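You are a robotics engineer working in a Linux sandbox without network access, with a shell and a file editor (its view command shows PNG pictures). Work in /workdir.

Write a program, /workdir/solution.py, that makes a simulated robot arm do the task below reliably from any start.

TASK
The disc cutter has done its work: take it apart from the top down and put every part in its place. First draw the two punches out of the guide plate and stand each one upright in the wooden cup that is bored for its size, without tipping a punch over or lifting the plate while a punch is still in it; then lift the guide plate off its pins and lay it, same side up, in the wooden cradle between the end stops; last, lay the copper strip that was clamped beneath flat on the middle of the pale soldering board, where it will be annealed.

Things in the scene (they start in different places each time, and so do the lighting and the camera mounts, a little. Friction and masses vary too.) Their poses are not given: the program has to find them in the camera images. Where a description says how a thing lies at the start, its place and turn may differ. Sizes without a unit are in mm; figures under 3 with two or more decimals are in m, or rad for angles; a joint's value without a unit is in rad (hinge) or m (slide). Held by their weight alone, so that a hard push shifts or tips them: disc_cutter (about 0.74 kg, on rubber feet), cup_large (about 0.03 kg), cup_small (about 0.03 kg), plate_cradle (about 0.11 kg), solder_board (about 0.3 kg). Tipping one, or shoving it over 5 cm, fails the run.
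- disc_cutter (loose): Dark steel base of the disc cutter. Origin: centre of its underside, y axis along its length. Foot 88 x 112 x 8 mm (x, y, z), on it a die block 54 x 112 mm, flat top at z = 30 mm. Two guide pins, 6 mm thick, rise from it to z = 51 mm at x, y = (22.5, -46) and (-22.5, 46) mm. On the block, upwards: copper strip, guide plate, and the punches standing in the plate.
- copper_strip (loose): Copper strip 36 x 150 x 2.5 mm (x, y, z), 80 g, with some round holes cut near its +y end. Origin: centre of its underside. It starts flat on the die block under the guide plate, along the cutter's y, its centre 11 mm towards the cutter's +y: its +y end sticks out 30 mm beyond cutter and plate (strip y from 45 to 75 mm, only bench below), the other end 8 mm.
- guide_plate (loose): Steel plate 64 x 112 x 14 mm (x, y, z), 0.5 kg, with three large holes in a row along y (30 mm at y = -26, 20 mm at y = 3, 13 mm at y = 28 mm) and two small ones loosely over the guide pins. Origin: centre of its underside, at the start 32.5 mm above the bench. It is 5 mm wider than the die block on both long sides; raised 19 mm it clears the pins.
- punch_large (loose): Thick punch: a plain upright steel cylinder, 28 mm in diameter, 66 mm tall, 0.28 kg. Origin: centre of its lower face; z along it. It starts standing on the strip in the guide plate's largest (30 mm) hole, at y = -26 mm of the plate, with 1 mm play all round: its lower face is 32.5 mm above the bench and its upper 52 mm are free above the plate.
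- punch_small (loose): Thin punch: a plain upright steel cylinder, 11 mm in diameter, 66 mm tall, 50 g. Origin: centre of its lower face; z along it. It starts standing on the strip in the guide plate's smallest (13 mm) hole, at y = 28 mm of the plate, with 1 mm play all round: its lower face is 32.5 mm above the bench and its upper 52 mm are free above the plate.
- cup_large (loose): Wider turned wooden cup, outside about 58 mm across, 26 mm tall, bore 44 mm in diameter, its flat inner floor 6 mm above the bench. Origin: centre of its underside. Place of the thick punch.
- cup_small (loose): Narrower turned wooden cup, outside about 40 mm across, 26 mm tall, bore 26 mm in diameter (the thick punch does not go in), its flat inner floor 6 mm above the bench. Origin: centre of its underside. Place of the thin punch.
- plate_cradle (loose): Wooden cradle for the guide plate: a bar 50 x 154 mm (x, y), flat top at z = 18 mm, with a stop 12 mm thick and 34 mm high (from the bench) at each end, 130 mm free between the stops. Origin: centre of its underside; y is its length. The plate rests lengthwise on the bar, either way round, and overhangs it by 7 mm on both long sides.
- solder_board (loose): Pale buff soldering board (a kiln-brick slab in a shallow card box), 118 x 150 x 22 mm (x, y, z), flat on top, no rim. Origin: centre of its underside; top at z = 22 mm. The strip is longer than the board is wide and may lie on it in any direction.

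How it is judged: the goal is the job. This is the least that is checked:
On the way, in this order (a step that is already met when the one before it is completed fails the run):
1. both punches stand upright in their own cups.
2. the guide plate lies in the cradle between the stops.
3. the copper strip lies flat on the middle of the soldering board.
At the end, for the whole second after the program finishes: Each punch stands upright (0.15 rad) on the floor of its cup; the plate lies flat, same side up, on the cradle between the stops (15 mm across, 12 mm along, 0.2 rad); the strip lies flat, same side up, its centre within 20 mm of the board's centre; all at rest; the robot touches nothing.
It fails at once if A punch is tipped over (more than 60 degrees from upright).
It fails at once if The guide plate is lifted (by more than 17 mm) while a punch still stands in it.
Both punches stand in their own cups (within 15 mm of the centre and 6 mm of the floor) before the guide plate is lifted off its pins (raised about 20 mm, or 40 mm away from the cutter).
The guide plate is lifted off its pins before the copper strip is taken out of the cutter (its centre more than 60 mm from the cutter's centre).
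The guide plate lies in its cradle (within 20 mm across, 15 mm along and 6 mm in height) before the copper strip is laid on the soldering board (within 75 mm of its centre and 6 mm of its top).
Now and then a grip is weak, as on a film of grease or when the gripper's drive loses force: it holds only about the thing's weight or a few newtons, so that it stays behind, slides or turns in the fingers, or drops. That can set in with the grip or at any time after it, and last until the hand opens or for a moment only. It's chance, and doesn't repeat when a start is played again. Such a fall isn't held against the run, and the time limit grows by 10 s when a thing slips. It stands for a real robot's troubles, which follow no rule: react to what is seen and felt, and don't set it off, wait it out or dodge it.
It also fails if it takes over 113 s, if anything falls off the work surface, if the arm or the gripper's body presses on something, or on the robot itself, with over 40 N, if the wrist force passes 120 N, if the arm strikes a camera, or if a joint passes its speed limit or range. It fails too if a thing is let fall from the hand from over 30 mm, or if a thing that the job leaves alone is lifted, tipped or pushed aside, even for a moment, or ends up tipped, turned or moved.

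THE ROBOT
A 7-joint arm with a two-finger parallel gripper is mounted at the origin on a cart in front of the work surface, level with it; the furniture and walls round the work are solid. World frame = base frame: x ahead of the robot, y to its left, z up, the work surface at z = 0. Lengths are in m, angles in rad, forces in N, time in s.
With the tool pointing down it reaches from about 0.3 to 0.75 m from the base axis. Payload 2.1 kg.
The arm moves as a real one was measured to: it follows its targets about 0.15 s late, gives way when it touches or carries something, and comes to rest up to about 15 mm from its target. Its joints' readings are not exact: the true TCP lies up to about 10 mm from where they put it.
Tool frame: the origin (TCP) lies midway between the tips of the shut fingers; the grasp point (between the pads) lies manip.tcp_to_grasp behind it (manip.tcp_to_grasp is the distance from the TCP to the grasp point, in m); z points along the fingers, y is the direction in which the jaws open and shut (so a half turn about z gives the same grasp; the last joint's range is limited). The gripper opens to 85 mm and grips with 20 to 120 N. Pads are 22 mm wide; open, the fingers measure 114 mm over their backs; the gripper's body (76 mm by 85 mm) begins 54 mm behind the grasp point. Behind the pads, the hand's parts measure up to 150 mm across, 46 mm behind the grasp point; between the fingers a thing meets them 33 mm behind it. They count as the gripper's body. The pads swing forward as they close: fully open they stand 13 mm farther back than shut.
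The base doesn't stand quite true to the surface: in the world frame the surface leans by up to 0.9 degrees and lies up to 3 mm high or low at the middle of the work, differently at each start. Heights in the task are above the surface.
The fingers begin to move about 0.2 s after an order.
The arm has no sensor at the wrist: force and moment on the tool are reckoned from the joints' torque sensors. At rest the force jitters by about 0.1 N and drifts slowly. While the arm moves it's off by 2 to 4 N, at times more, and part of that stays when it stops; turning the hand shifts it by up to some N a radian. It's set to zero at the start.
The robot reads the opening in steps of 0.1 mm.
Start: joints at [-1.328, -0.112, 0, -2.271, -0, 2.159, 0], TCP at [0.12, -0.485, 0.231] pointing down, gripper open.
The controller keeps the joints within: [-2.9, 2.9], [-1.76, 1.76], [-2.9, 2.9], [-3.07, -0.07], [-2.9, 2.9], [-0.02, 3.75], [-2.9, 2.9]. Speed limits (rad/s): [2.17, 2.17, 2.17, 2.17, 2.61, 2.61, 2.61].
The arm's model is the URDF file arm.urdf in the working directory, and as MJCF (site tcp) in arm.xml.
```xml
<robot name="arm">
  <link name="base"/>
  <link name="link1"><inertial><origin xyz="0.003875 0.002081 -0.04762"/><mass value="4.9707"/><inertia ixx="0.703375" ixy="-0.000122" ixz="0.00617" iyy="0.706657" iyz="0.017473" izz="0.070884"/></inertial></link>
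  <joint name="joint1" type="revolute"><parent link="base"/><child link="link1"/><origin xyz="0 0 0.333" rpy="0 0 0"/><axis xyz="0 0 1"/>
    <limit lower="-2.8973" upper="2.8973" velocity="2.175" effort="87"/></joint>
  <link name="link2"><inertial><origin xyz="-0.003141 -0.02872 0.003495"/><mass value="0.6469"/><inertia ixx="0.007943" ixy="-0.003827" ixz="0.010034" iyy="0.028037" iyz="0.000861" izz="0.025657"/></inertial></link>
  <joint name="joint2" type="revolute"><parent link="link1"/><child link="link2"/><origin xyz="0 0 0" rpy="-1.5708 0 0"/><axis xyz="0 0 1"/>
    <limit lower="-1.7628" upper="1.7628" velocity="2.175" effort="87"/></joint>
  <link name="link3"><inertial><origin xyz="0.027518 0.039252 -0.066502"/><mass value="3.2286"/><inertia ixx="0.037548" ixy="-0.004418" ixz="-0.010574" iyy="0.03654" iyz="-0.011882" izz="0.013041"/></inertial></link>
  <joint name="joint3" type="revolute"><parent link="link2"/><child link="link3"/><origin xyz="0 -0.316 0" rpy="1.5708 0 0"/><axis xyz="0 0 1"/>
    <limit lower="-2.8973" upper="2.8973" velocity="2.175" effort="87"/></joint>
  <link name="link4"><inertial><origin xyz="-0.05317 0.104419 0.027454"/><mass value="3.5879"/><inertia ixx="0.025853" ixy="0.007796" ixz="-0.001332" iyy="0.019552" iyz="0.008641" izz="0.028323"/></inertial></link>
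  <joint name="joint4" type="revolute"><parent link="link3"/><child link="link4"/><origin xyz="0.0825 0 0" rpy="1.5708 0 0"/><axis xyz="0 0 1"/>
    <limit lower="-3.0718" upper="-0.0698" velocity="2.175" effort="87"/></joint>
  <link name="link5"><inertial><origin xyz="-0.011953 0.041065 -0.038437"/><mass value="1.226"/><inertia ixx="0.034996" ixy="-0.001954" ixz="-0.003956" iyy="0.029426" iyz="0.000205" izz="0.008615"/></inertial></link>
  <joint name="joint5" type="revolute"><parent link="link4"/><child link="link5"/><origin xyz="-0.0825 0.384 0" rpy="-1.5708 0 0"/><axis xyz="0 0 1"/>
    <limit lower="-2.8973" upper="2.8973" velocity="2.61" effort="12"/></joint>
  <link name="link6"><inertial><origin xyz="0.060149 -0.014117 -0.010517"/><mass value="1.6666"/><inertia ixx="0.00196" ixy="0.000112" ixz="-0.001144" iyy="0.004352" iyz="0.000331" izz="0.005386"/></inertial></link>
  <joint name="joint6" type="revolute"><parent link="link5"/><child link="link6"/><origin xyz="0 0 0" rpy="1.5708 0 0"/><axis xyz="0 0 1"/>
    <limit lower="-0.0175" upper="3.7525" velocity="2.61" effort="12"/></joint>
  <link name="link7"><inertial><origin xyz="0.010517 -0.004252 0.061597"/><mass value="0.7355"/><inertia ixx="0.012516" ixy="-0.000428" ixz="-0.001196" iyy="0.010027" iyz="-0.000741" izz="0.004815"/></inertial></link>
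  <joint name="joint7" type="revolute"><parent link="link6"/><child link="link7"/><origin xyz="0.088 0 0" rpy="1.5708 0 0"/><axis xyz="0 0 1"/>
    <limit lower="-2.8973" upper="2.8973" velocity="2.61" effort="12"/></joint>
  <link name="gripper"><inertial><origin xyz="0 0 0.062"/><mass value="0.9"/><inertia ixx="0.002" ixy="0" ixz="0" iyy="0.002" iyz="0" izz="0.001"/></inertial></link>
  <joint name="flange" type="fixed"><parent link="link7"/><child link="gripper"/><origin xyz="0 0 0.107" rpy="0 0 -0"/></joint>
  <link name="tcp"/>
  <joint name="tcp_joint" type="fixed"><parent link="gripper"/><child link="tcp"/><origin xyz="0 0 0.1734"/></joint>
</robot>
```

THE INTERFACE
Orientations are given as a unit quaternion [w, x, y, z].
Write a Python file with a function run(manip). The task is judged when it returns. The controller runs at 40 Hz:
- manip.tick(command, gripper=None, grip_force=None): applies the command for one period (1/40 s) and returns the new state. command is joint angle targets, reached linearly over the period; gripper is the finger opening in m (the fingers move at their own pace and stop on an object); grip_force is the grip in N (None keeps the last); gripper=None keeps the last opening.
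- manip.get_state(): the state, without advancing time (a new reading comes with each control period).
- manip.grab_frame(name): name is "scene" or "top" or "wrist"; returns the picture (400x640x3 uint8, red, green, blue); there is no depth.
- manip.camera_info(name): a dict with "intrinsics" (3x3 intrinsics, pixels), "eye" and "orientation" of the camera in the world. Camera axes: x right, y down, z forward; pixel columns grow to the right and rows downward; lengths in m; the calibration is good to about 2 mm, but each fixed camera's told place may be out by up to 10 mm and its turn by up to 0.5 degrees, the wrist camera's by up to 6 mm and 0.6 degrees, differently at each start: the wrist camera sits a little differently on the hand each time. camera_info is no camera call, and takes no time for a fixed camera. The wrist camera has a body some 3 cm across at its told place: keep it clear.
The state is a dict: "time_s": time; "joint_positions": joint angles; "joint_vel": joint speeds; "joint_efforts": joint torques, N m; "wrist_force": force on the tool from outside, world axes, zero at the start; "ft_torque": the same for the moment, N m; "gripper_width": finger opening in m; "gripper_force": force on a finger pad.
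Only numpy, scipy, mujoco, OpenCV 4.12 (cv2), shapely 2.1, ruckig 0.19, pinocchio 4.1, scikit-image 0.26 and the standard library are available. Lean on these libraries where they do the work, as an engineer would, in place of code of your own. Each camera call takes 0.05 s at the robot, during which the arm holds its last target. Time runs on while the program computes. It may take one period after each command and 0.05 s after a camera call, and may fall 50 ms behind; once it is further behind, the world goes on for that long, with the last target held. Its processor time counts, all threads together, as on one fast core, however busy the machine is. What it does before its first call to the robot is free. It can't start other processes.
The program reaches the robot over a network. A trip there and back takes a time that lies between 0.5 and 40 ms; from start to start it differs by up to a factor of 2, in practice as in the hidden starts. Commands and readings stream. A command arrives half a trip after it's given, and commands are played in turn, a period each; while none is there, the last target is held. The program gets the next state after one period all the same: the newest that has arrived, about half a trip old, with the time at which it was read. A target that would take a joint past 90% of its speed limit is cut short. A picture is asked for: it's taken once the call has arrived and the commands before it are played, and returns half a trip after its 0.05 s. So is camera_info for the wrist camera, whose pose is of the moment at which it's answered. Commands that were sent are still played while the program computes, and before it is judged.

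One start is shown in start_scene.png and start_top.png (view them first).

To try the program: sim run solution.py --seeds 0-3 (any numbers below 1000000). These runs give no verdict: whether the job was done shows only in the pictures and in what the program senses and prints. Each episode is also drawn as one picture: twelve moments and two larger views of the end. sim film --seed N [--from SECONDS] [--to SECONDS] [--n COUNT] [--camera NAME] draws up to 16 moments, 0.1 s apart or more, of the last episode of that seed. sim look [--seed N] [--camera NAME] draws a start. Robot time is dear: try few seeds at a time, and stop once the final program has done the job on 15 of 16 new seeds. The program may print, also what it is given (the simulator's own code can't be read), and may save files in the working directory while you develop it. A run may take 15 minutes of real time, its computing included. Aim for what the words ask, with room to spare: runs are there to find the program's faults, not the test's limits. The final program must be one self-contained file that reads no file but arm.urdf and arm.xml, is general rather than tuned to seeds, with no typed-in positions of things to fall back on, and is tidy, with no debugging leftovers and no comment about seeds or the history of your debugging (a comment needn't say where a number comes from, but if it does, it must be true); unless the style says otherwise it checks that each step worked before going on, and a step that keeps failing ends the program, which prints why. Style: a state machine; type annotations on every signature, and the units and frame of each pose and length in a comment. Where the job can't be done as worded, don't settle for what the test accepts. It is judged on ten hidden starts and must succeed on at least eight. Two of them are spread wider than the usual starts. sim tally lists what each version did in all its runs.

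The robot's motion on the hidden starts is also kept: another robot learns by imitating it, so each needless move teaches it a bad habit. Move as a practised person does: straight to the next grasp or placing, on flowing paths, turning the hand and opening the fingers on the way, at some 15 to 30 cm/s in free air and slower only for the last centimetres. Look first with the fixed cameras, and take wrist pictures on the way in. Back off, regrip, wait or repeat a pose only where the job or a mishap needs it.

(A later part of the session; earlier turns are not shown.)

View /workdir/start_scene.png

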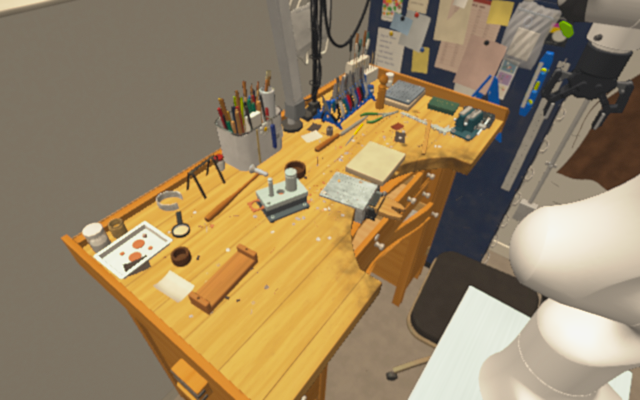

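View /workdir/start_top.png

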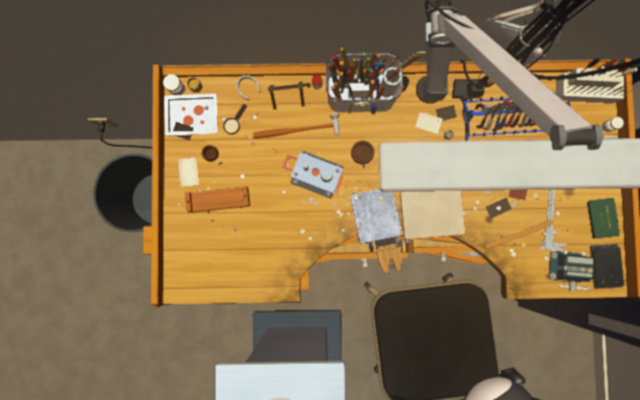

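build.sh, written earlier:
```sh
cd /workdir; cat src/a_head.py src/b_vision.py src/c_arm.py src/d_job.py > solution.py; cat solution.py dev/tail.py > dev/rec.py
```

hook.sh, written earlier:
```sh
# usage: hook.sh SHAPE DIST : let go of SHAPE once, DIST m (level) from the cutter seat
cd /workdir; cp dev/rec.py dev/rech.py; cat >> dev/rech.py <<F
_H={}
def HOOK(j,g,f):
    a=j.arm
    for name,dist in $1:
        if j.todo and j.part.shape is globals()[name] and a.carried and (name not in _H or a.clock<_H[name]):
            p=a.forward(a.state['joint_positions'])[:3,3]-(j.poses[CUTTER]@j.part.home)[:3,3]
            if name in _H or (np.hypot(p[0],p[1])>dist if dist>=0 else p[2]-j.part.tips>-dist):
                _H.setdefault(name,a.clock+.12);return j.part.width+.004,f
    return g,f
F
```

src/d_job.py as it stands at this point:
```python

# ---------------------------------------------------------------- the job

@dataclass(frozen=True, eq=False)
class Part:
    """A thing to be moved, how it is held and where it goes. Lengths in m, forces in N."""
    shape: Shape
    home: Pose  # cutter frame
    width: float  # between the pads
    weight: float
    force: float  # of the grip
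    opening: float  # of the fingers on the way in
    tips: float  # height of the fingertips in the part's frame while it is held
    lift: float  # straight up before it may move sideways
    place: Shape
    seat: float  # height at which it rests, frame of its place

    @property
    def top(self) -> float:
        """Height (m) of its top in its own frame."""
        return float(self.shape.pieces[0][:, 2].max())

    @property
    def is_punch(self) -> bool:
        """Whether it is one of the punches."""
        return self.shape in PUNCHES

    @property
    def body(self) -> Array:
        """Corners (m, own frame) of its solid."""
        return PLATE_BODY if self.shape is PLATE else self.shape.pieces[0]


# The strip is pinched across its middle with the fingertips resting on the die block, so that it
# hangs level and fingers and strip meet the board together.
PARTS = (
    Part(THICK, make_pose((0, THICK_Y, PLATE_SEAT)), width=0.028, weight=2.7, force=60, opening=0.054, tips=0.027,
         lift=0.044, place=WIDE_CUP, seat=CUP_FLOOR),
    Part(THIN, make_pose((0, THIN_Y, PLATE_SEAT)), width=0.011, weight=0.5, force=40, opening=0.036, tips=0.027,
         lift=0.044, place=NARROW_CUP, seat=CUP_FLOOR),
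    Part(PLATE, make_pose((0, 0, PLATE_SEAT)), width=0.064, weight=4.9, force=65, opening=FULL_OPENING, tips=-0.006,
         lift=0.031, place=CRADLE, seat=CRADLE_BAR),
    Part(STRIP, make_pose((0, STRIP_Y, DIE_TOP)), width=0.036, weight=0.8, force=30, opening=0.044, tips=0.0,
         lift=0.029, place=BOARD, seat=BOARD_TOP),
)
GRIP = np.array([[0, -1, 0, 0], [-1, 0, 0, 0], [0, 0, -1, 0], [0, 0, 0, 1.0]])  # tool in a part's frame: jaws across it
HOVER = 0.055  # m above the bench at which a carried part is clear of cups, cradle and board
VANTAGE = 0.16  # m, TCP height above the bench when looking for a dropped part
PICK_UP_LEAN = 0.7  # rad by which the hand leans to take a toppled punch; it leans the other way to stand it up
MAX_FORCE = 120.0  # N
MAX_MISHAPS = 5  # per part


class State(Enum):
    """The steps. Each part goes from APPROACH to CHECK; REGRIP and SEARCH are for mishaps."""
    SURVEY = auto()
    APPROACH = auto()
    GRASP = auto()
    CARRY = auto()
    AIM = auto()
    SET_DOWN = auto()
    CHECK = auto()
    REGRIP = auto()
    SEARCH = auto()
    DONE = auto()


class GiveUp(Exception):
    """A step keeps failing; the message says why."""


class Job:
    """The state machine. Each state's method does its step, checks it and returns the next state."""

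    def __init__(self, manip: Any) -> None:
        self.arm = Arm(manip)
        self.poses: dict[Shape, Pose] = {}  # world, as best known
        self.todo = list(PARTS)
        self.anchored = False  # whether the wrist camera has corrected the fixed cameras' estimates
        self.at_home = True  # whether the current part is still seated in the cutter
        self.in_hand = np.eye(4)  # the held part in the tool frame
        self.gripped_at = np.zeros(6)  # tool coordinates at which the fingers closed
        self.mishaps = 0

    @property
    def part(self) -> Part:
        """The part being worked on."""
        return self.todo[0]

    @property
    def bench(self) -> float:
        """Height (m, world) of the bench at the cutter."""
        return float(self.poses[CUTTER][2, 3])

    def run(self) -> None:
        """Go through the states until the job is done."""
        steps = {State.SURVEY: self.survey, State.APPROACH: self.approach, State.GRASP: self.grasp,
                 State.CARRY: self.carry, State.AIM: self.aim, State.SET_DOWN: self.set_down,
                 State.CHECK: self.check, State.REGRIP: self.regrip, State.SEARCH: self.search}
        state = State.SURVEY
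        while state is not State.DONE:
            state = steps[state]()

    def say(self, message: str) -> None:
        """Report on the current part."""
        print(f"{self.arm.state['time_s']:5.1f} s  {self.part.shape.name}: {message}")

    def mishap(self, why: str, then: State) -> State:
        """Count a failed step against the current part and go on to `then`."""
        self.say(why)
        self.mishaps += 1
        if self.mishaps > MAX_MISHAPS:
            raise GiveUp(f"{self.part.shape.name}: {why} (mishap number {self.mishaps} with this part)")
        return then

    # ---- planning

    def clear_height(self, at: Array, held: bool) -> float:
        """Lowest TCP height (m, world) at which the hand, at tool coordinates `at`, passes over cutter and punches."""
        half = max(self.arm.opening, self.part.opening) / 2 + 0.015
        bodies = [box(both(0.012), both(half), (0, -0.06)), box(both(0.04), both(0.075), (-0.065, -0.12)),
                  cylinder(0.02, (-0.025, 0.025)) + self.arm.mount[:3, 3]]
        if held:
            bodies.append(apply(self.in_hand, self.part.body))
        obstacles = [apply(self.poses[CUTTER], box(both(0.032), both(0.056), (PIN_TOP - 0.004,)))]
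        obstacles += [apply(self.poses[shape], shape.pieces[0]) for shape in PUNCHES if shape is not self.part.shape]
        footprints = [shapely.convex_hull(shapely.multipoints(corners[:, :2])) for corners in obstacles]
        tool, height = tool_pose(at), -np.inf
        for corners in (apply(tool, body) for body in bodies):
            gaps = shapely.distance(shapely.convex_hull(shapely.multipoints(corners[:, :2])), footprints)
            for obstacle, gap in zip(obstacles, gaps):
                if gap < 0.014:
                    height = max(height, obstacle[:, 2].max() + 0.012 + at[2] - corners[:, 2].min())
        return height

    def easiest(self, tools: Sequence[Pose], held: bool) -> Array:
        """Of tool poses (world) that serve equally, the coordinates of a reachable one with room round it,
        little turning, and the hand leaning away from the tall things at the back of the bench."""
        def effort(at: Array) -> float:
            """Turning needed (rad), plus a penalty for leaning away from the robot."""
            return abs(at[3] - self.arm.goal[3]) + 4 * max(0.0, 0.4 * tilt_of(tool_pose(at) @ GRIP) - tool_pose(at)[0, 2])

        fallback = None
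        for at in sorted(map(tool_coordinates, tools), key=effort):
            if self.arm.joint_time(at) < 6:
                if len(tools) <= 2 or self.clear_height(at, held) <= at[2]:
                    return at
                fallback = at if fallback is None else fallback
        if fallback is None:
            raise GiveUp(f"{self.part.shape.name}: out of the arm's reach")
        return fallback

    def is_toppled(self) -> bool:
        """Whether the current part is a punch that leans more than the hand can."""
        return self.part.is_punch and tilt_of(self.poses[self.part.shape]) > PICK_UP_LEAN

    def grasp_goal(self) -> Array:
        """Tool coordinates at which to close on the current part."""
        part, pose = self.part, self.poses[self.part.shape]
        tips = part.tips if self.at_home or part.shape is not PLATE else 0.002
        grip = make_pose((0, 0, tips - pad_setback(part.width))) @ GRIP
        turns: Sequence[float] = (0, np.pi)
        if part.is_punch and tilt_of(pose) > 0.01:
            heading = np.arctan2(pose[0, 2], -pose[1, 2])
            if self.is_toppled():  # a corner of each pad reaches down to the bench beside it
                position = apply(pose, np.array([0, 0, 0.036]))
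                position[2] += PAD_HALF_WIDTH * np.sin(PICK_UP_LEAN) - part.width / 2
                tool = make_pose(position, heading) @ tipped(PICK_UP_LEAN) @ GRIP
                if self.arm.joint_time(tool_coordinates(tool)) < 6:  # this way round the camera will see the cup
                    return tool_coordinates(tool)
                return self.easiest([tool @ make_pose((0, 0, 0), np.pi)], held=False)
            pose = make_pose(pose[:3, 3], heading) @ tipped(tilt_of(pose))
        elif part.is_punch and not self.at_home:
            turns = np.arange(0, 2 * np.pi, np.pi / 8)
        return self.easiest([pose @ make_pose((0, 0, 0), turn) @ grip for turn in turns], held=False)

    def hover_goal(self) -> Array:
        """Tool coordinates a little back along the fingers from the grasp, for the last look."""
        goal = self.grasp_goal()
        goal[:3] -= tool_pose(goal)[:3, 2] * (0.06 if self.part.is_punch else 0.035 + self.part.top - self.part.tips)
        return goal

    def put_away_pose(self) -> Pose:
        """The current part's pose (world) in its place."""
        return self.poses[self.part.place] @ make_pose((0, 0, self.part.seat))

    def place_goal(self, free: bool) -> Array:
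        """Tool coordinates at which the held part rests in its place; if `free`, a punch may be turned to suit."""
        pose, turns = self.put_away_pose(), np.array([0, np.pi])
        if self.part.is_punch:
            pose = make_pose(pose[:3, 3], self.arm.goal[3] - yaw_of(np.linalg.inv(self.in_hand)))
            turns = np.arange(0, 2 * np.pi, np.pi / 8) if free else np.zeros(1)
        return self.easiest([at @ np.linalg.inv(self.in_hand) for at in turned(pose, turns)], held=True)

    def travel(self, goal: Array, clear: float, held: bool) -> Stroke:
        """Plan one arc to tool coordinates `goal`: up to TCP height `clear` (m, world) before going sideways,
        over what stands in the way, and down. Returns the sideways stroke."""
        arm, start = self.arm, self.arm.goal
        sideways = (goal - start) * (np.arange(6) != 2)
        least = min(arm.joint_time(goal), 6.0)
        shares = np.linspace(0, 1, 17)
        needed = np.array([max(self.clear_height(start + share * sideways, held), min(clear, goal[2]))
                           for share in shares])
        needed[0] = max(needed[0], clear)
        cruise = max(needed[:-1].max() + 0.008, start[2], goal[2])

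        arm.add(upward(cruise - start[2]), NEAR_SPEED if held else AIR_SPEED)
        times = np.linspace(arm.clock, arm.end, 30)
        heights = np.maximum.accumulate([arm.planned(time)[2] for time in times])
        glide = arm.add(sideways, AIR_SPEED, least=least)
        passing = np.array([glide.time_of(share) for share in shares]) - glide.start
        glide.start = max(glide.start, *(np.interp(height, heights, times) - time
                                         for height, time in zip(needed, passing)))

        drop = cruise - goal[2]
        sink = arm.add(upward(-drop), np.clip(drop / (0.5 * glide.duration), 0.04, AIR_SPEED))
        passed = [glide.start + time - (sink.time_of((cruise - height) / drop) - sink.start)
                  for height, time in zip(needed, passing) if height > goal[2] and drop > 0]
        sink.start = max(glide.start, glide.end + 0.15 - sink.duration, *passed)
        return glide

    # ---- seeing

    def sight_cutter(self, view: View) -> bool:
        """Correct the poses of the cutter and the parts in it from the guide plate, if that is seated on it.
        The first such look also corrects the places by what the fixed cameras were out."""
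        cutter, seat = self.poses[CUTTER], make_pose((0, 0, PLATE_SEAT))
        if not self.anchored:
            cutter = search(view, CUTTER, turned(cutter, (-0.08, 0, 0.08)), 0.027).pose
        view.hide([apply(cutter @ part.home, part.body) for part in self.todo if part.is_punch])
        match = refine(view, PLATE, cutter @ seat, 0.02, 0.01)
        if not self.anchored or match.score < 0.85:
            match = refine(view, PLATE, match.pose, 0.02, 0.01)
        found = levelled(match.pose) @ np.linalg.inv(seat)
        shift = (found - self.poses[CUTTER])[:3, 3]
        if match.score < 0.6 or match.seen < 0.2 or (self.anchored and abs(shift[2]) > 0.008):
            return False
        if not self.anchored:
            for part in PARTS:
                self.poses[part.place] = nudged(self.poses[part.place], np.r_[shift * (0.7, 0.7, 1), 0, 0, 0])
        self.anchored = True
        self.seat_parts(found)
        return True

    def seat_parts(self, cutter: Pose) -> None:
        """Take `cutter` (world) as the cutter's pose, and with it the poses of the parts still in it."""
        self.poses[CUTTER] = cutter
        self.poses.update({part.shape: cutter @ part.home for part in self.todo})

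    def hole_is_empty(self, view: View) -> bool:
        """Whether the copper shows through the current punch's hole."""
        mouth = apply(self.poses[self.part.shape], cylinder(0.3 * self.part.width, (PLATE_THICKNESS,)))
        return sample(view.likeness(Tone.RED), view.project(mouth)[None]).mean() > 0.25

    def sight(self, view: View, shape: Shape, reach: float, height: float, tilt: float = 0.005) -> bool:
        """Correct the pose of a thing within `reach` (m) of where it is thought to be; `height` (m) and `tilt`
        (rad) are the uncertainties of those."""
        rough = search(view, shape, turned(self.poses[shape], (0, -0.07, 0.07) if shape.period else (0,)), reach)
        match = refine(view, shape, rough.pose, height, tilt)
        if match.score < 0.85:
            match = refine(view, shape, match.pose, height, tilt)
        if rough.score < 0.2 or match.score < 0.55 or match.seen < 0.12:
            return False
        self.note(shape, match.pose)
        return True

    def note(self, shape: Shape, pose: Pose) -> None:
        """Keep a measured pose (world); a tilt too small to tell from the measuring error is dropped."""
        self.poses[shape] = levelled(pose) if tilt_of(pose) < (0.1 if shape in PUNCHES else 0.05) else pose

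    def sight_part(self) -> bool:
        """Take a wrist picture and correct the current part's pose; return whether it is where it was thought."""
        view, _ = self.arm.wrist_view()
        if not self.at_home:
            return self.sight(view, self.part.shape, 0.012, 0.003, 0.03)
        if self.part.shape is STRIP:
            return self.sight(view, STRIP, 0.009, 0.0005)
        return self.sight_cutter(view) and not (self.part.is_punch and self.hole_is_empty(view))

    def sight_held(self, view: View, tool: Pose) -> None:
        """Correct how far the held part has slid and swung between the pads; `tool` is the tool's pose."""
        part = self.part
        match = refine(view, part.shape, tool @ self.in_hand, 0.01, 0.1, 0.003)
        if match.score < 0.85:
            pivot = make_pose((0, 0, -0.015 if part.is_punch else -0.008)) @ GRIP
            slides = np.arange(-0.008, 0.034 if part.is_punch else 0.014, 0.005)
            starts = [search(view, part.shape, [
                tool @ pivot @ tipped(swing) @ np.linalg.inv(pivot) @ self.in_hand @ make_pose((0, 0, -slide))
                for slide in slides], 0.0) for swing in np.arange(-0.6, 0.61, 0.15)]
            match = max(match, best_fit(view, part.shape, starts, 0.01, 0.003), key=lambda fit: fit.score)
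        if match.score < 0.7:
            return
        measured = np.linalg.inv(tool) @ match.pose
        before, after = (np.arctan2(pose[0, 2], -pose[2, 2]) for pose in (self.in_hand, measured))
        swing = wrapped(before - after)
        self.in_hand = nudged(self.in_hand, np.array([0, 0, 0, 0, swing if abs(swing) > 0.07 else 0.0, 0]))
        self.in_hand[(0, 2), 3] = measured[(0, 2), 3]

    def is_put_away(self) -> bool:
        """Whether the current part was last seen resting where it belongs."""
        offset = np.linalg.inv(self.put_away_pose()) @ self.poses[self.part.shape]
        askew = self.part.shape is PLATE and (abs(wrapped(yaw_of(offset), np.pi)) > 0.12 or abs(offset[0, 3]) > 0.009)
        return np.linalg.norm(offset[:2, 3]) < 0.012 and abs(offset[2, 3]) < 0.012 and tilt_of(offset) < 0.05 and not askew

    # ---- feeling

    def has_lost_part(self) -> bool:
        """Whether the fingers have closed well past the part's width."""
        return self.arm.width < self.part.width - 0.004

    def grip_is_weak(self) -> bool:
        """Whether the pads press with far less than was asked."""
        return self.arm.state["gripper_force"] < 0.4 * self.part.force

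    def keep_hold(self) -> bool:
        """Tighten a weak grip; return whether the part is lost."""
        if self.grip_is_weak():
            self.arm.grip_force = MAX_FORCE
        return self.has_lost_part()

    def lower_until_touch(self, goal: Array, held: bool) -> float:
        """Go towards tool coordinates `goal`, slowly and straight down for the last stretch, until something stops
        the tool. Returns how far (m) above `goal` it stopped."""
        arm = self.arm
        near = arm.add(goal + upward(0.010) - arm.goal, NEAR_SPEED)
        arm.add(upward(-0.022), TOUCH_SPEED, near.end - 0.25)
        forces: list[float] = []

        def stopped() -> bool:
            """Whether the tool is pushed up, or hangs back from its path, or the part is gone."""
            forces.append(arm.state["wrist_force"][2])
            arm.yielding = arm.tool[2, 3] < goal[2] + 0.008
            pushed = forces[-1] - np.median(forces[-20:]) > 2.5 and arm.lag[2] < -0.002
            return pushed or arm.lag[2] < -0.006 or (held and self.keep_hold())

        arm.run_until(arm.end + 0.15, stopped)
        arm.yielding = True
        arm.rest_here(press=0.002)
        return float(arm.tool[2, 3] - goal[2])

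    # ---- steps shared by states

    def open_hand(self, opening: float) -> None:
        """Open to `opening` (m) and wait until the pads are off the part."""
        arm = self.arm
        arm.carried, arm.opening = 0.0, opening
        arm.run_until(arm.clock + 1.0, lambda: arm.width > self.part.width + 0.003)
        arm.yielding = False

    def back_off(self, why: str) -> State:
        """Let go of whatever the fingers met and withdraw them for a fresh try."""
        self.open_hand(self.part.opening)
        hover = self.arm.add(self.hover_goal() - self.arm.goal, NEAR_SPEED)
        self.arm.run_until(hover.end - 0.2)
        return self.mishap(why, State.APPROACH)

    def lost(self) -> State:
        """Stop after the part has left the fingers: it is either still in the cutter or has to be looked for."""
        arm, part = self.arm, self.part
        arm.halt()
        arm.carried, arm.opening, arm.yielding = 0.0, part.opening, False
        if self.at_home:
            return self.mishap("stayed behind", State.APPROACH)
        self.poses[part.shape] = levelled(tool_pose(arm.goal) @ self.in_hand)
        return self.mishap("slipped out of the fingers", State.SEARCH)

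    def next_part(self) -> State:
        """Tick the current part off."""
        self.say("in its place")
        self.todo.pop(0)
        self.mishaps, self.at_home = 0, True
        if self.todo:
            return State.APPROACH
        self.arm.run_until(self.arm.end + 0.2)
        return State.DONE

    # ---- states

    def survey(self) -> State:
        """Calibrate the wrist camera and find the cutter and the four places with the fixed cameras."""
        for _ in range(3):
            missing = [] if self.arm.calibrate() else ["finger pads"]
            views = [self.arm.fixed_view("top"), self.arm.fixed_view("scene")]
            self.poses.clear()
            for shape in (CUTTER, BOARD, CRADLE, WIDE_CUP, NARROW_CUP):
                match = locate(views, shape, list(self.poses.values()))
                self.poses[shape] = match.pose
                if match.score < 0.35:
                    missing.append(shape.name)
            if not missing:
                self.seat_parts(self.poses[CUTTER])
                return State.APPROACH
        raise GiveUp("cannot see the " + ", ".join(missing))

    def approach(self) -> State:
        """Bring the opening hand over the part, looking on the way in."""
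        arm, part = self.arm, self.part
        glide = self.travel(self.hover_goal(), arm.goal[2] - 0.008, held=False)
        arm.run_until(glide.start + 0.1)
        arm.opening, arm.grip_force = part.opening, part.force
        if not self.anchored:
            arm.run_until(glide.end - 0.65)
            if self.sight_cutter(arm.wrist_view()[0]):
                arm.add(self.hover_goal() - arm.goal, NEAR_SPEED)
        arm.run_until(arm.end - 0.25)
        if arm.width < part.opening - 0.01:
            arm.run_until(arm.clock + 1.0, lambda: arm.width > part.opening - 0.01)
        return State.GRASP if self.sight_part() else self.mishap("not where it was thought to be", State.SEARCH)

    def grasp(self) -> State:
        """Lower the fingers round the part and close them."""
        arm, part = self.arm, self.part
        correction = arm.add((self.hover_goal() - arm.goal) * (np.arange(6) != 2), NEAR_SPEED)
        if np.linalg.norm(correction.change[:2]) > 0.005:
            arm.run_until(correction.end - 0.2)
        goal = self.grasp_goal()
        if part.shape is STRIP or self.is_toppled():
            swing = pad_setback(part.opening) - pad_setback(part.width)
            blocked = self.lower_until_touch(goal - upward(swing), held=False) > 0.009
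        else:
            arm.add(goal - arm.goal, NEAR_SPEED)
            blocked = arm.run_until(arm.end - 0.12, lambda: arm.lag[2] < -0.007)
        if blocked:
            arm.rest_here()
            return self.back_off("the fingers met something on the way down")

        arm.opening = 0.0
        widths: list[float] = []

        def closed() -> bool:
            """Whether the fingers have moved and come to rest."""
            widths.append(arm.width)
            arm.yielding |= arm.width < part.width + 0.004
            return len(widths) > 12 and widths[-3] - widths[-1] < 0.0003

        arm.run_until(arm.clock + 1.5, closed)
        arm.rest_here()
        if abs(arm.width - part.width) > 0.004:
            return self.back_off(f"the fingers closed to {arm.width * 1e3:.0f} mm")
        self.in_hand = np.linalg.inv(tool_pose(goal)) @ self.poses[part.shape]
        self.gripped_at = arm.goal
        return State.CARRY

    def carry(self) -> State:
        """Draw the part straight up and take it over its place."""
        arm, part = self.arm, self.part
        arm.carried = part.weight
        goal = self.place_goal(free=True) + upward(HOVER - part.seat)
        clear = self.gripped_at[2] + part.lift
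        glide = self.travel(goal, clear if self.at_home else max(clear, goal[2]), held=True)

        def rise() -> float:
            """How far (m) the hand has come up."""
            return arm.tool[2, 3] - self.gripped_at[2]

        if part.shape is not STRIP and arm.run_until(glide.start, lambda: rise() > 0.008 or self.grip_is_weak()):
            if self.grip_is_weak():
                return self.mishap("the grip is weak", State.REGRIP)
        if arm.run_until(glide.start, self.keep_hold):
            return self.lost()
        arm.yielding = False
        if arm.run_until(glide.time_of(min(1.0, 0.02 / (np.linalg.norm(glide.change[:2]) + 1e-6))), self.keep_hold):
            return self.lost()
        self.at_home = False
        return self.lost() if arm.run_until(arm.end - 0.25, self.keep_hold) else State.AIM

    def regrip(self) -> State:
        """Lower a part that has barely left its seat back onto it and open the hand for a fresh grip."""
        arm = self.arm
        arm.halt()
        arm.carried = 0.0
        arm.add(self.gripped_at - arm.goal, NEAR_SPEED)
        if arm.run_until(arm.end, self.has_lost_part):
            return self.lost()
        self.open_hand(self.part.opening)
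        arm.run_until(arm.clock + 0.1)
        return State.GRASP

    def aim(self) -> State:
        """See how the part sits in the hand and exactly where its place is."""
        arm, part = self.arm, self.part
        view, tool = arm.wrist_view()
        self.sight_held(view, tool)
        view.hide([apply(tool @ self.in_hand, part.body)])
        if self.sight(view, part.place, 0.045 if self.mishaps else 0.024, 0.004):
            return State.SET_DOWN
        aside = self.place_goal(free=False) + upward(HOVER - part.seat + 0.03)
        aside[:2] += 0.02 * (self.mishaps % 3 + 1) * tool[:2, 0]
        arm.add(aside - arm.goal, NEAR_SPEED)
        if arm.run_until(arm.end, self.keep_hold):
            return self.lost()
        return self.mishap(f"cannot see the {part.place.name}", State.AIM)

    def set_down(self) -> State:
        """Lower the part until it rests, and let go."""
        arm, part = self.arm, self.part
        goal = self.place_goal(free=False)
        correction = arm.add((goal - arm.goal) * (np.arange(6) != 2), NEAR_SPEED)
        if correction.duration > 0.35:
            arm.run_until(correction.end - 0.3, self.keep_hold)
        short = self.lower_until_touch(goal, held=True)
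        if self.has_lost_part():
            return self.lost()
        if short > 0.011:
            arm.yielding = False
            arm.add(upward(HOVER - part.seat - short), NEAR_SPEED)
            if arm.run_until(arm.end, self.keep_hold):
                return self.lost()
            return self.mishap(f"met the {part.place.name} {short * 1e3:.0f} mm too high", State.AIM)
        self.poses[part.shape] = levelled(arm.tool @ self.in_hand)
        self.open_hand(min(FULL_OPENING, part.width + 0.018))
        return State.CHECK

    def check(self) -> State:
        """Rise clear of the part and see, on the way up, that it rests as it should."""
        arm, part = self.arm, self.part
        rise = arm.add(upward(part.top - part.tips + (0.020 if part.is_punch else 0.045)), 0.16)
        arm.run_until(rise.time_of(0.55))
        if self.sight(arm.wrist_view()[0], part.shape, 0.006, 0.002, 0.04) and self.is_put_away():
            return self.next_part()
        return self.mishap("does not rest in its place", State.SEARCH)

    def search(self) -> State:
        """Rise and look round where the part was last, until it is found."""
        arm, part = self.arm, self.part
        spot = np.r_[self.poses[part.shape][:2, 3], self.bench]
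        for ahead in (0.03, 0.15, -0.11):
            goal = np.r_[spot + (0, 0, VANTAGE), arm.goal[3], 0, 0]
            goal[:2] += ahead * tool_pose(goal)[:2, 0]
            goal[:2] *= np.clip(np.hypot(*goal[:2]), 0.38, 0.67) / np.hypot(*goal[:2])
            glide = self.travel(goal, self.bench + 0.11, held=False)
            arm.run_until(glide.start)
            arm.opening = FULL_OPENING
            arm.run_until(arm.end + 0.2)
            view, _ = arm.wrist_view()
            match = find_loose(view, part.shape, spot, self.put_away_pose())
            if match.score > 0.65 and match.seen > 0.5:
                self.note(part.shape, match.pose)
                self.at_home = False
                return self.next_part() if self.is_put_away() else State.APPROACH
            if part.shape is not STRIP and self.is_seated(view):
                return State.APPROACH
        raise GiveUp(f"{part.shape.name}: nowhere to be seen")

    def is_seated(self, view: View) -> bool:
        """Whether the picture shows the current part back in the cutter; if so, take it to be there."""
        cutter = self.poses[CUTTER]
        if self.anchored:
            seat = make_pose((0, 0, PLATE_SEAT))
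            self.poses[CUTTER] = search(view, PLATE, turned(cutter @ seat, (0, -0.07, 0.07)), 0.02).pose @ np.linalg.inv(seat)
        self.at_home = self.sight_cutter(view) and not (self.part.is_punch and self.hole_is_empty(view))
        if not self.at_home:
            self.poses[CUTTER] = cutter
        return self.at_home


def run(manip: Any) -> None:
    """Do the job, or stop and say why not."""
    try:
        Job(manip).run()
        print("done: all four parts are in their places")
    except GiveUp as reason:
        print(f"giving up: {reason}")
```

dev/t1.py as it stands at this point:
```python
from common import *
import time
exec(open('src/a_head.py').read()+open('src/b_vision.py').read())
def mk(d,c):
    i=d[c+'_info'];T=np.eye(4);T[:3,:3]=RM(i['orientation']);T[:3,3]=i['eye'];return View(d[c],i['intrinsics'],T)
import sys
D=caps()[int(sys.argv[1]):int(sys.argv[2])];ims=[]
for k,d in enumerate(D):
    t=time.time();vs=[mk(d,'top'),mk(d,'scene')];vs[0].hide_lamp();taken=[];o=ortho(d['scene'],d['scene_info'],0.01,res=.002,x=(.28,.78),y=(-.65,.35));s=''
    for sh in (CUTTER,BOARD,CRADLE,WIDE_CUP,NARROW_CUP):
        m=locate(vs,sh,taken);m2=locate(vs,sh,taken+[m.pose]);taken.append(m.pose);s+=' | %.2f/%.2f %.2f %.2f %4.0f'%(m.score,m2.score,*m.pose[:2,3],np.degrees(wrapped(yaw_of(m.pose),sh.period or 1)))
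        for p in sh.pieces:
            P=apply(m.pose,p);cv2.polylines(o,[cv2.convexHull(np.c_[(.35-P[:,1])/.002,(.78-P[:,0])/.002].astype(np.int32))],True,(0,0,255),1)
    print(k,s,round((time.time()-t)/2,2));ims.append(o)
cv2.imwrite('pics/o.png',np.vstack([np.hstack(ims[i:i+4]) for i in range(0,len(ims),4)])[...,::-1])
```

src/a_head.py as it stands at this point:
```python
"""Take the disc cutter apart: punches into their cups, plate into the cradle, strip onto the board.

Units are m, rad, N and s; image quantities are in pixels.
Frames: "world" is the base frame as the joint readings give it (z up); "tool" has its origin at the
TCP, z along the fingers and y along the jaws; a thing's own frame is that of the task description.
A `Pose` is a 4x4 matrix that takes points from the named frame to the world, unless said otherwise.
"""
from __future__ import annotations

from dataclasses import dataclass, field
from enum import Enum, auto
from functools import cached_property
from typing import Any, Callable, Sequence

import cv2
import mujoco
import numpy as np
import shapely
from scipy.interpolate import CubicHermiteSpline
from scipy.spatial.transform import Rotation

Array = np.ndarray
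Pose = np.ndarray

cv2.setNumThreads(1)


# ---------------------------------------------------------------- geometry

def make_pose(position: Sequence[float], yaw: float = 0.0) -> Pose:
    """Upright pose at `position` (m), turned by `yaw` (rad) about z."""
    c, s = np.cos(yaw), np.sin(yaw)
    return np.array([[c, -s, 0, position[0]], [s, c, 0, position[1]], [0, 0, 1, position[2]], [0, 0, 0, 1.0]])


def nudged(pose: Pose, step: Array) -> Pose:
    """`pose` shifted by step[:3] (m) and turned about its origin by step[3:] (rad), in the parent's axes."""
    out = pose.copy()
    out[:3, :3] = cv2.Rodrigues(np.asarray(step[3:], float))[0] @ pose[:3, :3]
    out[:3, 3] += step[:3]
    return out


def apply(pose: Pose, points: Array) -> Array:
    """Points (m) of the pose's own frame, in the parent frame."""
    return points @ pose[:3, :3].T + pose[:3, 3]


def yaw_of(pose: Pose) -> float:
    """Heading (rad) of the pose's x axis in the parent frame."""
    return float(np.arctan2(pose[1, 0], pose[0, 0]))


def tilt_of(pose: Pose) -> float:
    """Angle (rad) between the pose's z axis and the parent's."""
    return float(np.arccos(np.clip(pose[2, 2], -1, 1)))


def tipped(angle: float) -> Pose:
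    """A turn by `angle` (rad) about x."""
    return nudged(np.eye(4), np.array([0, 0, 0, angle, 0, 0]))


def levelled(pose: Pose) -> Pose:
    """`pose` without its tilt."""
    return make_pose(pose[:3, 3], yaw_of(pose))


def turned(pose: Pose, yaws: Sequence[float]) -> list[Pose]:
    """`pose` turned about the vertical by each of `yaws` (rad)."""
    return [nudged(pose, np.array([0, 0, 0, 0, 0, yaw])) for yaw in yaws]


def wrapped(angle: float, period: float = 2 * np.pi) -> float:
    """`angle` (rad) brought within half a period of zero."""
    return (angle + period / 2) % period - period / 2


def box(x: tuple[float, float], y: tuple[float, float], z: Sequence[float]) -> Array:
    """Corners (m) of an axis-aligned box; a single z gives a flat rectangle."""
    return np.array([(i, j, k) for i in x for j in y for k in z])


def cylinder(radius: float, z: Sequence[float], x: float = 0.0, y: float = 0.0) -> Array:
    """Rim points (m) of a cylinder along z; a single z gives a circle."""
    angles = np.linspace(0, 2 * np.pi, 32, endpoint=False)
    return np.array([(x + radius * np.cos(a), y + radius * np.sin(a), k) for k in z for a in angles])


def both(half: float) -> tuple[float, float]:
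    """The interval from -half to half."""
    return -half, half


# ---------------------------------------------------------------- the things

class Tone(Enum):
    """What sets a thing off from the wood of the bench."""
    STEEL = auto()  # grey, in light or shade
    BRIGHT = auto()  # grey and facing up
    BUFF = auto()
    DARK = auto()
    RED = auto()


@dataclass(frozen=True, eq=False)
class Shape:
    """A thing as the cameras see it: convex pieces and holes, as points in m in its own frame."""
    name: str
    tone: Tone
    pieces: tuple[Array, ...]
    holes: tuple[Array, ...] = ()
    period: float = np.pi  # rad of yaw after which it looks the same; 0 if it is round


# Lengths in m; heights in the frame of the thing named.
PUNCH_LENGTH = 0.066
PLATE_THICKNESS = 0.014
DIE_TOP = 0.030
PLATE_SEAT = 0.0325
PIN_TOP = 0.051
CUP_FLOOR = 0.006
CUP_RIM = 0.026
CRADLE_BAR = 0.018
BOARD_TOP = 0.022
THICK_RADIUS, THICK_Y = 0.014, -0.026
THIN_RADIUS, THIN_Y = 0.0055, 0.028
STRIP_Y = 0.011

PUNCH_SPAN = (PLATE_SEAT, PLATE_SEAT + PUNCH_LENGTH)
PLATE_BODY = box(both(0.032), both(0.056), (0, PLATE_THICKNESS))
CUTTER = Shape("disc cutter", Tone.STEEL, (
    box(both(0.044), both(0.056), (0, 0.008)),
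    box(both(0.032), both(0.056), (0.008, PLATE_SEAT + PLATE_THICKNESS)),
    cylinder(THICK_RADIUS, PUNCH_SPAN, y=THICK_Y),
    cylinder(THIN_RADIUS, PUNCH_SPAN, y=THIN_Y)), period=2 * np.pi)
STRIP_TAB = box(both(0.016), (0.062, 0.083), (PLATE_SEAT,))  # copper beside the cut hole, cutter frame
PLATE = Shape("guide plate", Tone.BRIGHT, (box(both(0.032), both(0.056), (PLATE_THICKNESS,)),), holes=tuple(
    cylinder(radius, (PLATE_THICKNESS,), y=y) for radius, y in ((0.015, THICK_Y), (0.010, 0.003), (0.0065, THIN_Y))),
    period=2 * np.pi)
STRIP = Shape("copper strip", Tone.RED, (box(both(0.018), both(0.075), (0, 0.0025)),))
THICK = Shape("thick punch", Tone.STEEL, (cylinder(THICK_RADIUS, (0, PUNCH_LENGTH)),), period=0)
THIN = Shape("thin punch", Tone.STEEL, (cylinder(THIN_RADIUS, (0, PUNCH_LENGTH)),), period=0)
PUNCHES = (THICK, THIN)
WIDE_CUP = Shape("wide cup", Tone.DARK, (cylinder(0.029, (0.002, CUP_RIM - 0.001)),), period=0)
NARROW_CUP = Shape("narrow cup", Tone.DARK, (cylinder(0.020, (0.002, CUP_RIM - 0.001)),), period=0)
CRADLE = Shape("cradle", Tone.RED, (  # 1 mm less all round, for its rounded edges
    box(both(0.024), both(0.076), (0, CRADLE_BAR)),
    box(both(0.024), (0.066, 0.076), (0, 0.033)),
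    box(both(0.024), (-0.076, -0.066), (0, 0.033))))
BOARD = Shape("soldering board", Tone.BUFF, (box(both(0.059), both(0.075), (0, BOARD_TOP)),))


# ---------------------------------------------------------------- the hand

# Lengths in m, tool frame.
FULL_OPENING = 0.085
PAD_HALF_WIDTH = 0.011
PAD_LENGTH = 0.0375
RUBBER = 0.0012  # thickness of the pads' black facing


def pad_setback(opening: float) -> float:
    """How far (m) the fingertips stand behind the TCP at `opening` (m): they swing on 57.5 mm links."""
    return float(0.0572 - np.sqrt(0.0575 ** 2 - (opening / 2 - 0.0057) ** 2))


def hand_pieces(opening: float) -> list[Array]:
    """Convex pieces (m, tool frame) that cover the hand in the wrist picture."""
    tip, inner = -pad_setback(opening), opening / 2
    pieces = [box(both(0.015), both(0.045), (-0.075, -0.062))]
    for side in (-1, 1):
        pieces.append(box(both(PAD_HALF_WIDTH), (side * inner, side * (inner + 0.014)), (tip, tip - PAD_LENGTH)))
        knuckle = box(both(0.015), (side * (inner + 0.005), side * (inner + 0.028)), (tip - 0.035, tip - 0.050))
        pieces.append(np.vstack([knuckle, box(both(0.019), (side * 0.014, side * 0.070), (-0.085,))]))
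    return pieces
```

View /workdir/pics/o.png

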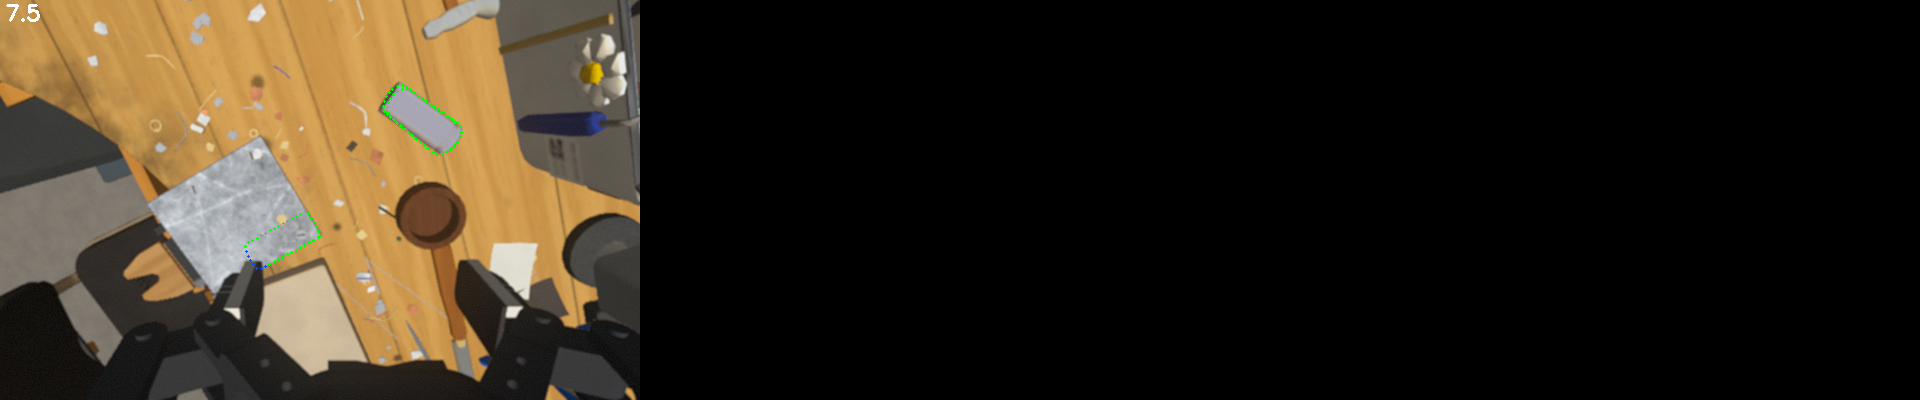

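```bash
cd /workdir; python - <<'E'
s=open('src/d_job.py').read()
a=s.index("        if part.is_punch and tilt_of(pose) > 0.01:");b=s.index("        elif part.is_punch and not self.at_home:")
s=s[:a]+'''        if self.is_toppled():
            tool = self.pick_up_pose(pose, self.lean)
            return self.easiest([tool] if self.lean else turned(tool, turns), held=False)
        if part.is_punch and tilt_of(pose) > 0.01:
            pose = make_pose(pose[:3, 3], lean_heading(pose)) @ tipped(tilt_of(pose))
'''+s[b:]
s=s.replace('''    def grasp_goal(self)''','''    def pick_up_pose(self, pose: Pose, lean: float) -> Pose:
        """Tool pose that takes a punch lying at `pose`, pads down to the bench, leaning `lean` (rad) to its top."""
        position = apply(pose, np.array([0, 0, 0.036]))
        position[2] += PAD_HALF_WIDTH * np.sin(lean) - self.part.width / 2
        return make_pose(position, lean_heading(pose)) @ tipped(lean) @ GRIP

    def can_lean_to(self, pose: Pose) -> bool:
        """Whether the leaning hand has the reach and the room to take a punch lying at `pose`."""
        tool = self.pick_up_pose(pose, PICK_UP_LEAN)
        at = tool_coordinates(tool)
        return tool[0, 2] > -0.3 and self.arm.joint_time(at) < 5 and self.clear_height(at, held=False) <= at[2]

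    def grasp_goal(self)''')
s=s.replace('''        self.mishaps = 0

''','''        self.lean = 0.0  # rad, of the hand in taking a toppled punch
        self.mishaps = 0

''',1)
s=s.replace('''        glide = self.travel(self.hover_goal(), arm''','''        self.lean = PICK_UP_LEAN if self.is_toppled() and self.can_lean_to(self.poses[part.shape]) else 0.0
        glide = self.travel(self.hover_goal(), arm''')
s=s.replace('''        return State.CARRY

''','''        return State.TURN if self.is_toppled() and not self.lean else State.CARRY

''')
s=s.replace('''    def aim(self)''','''    def turn(self) -> State:
        """Lay a toppled punch down again facing a way from which the leaning hand can take it."""
        arm, part = self.arm, self.part
        others = [shapely.convex_hull(shapely.multipoints(apply(self.poses[shape], shape.pieces[0])[:, :2]))
                  for shape in (CUTTER, WIDE_CUP, NARROW_CUP, CRADLE)]
        tools = []
        for tool in turned(tool_pose(self.gripped_at), np.arange(0.4, 6.0, 0.3)):
            footprint = shapely.convex_hull(shapely.multipoints(apply(tool @ self.in_hand, part.body)[:, :2]))
            towards_robot = (tool @ self.in_hand)[0, 2] < 0.1
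            if towards_robot and shapely.distance(footprint, others).min() > 0.003 and self.can_lean_to(tool @ self.in_hand):
                tools.append(tool)
        if not tools:
            self.open_hand(part.opening)
            raise GiveUp(f"{part.shape.name}: lies where there is no room to stand it up")
        goal = self.easiest(tools, held=True)
        arm.carried, arm.yielding = part.weight, False
        self.travel(goal + upward(0.03), goal[2] + 0.03, held=True)
        if not arm.run_until(arm.end - 0.15, self.keep_hold):
            self.lower_until_touch(goal, held=True)
        if self.has_lost_part():
            return self.lost()
        self.poses[part.shape] = arm.tool @ self.in_hand
        self.open_hand(part.opening)
        rise = arm.add(upward(0.05), NEAR_SPEED)
        arm.run_until(rise.time_of(0.6))
        return self.mishap("had to be turned round", State.APPROACH)

    def aim(self)''')
s=s.replace("    SEARCH = auto()\n","    SEARCH = auto()\n    TURN = auto()\n").replace("REGRIP and SEARCH are","REGRIP, SEARCH and TURN are").replace("State.SEARCH: self.search}","State.SEARCH: self.search,\n                 State.TURN: self.turn}")
open('src/d_job.py','w').write(s)
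s=open('src/a_head.py').read()
s=s.replace('''def tipped(''','''def lean_heading(pose: Pose) -> float:
    """Heading (rad) of the level axis about which the pose's z axis is tipped."""
    return float(np.arctan2(pose[0, 2], -pose[1, 2]))


def tipped(''')
open('src/a_head.py','w').write(s)
E
sh dev/build.sh; sh dev/hook.sh "[('THICK',0.06)]"; sim run dev/rech.py --seeds 4;  python dev/show.py - 5
```

View /workdir/pics/o.png

```text
seed 4: ran (13.15 s, 0.53 s of it while the program computed)
  peaks (forces smoothed over 0.04 s; joint_speed as a share of its limit): {'wrist_N': 15.03, 'joint_speed': 0.39}
  printed:
      6.2 s  thick punch: slipped out of the fingers
      7.5 s  thick punch:   . is_put_away False [ 7.7 51.   0.5] tilt 92
      8.9 s  thick punch:   . sight thick punch True [1.  0.8 5. ] 100.0
      9.2 s  thick punch:   . lower_until_touch 54.0
      9.3 s  thick punch: the fingers met something on the way down
      9.6 s  thick punch:   . sight thick punch True [-0.1  0.6 -0.9] 100.0
      9.6 s  thick punch:   . lower_until_touch 71.6
      9.7 s  thick punch: the fingers met something on the way down
     10.0 s  thick punch:   . sight thick punch True [ 0.2 -0.1  0.5] 100.0
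     11.0 s  thick punch:   . lower_until_touch 5.5
    giving up: thick punch: lies where there is no room to stand it up
    data/run_26596956.pkl
seed 4 drawn, picture: /workdir/pics/film_41_4.png
1 run
```

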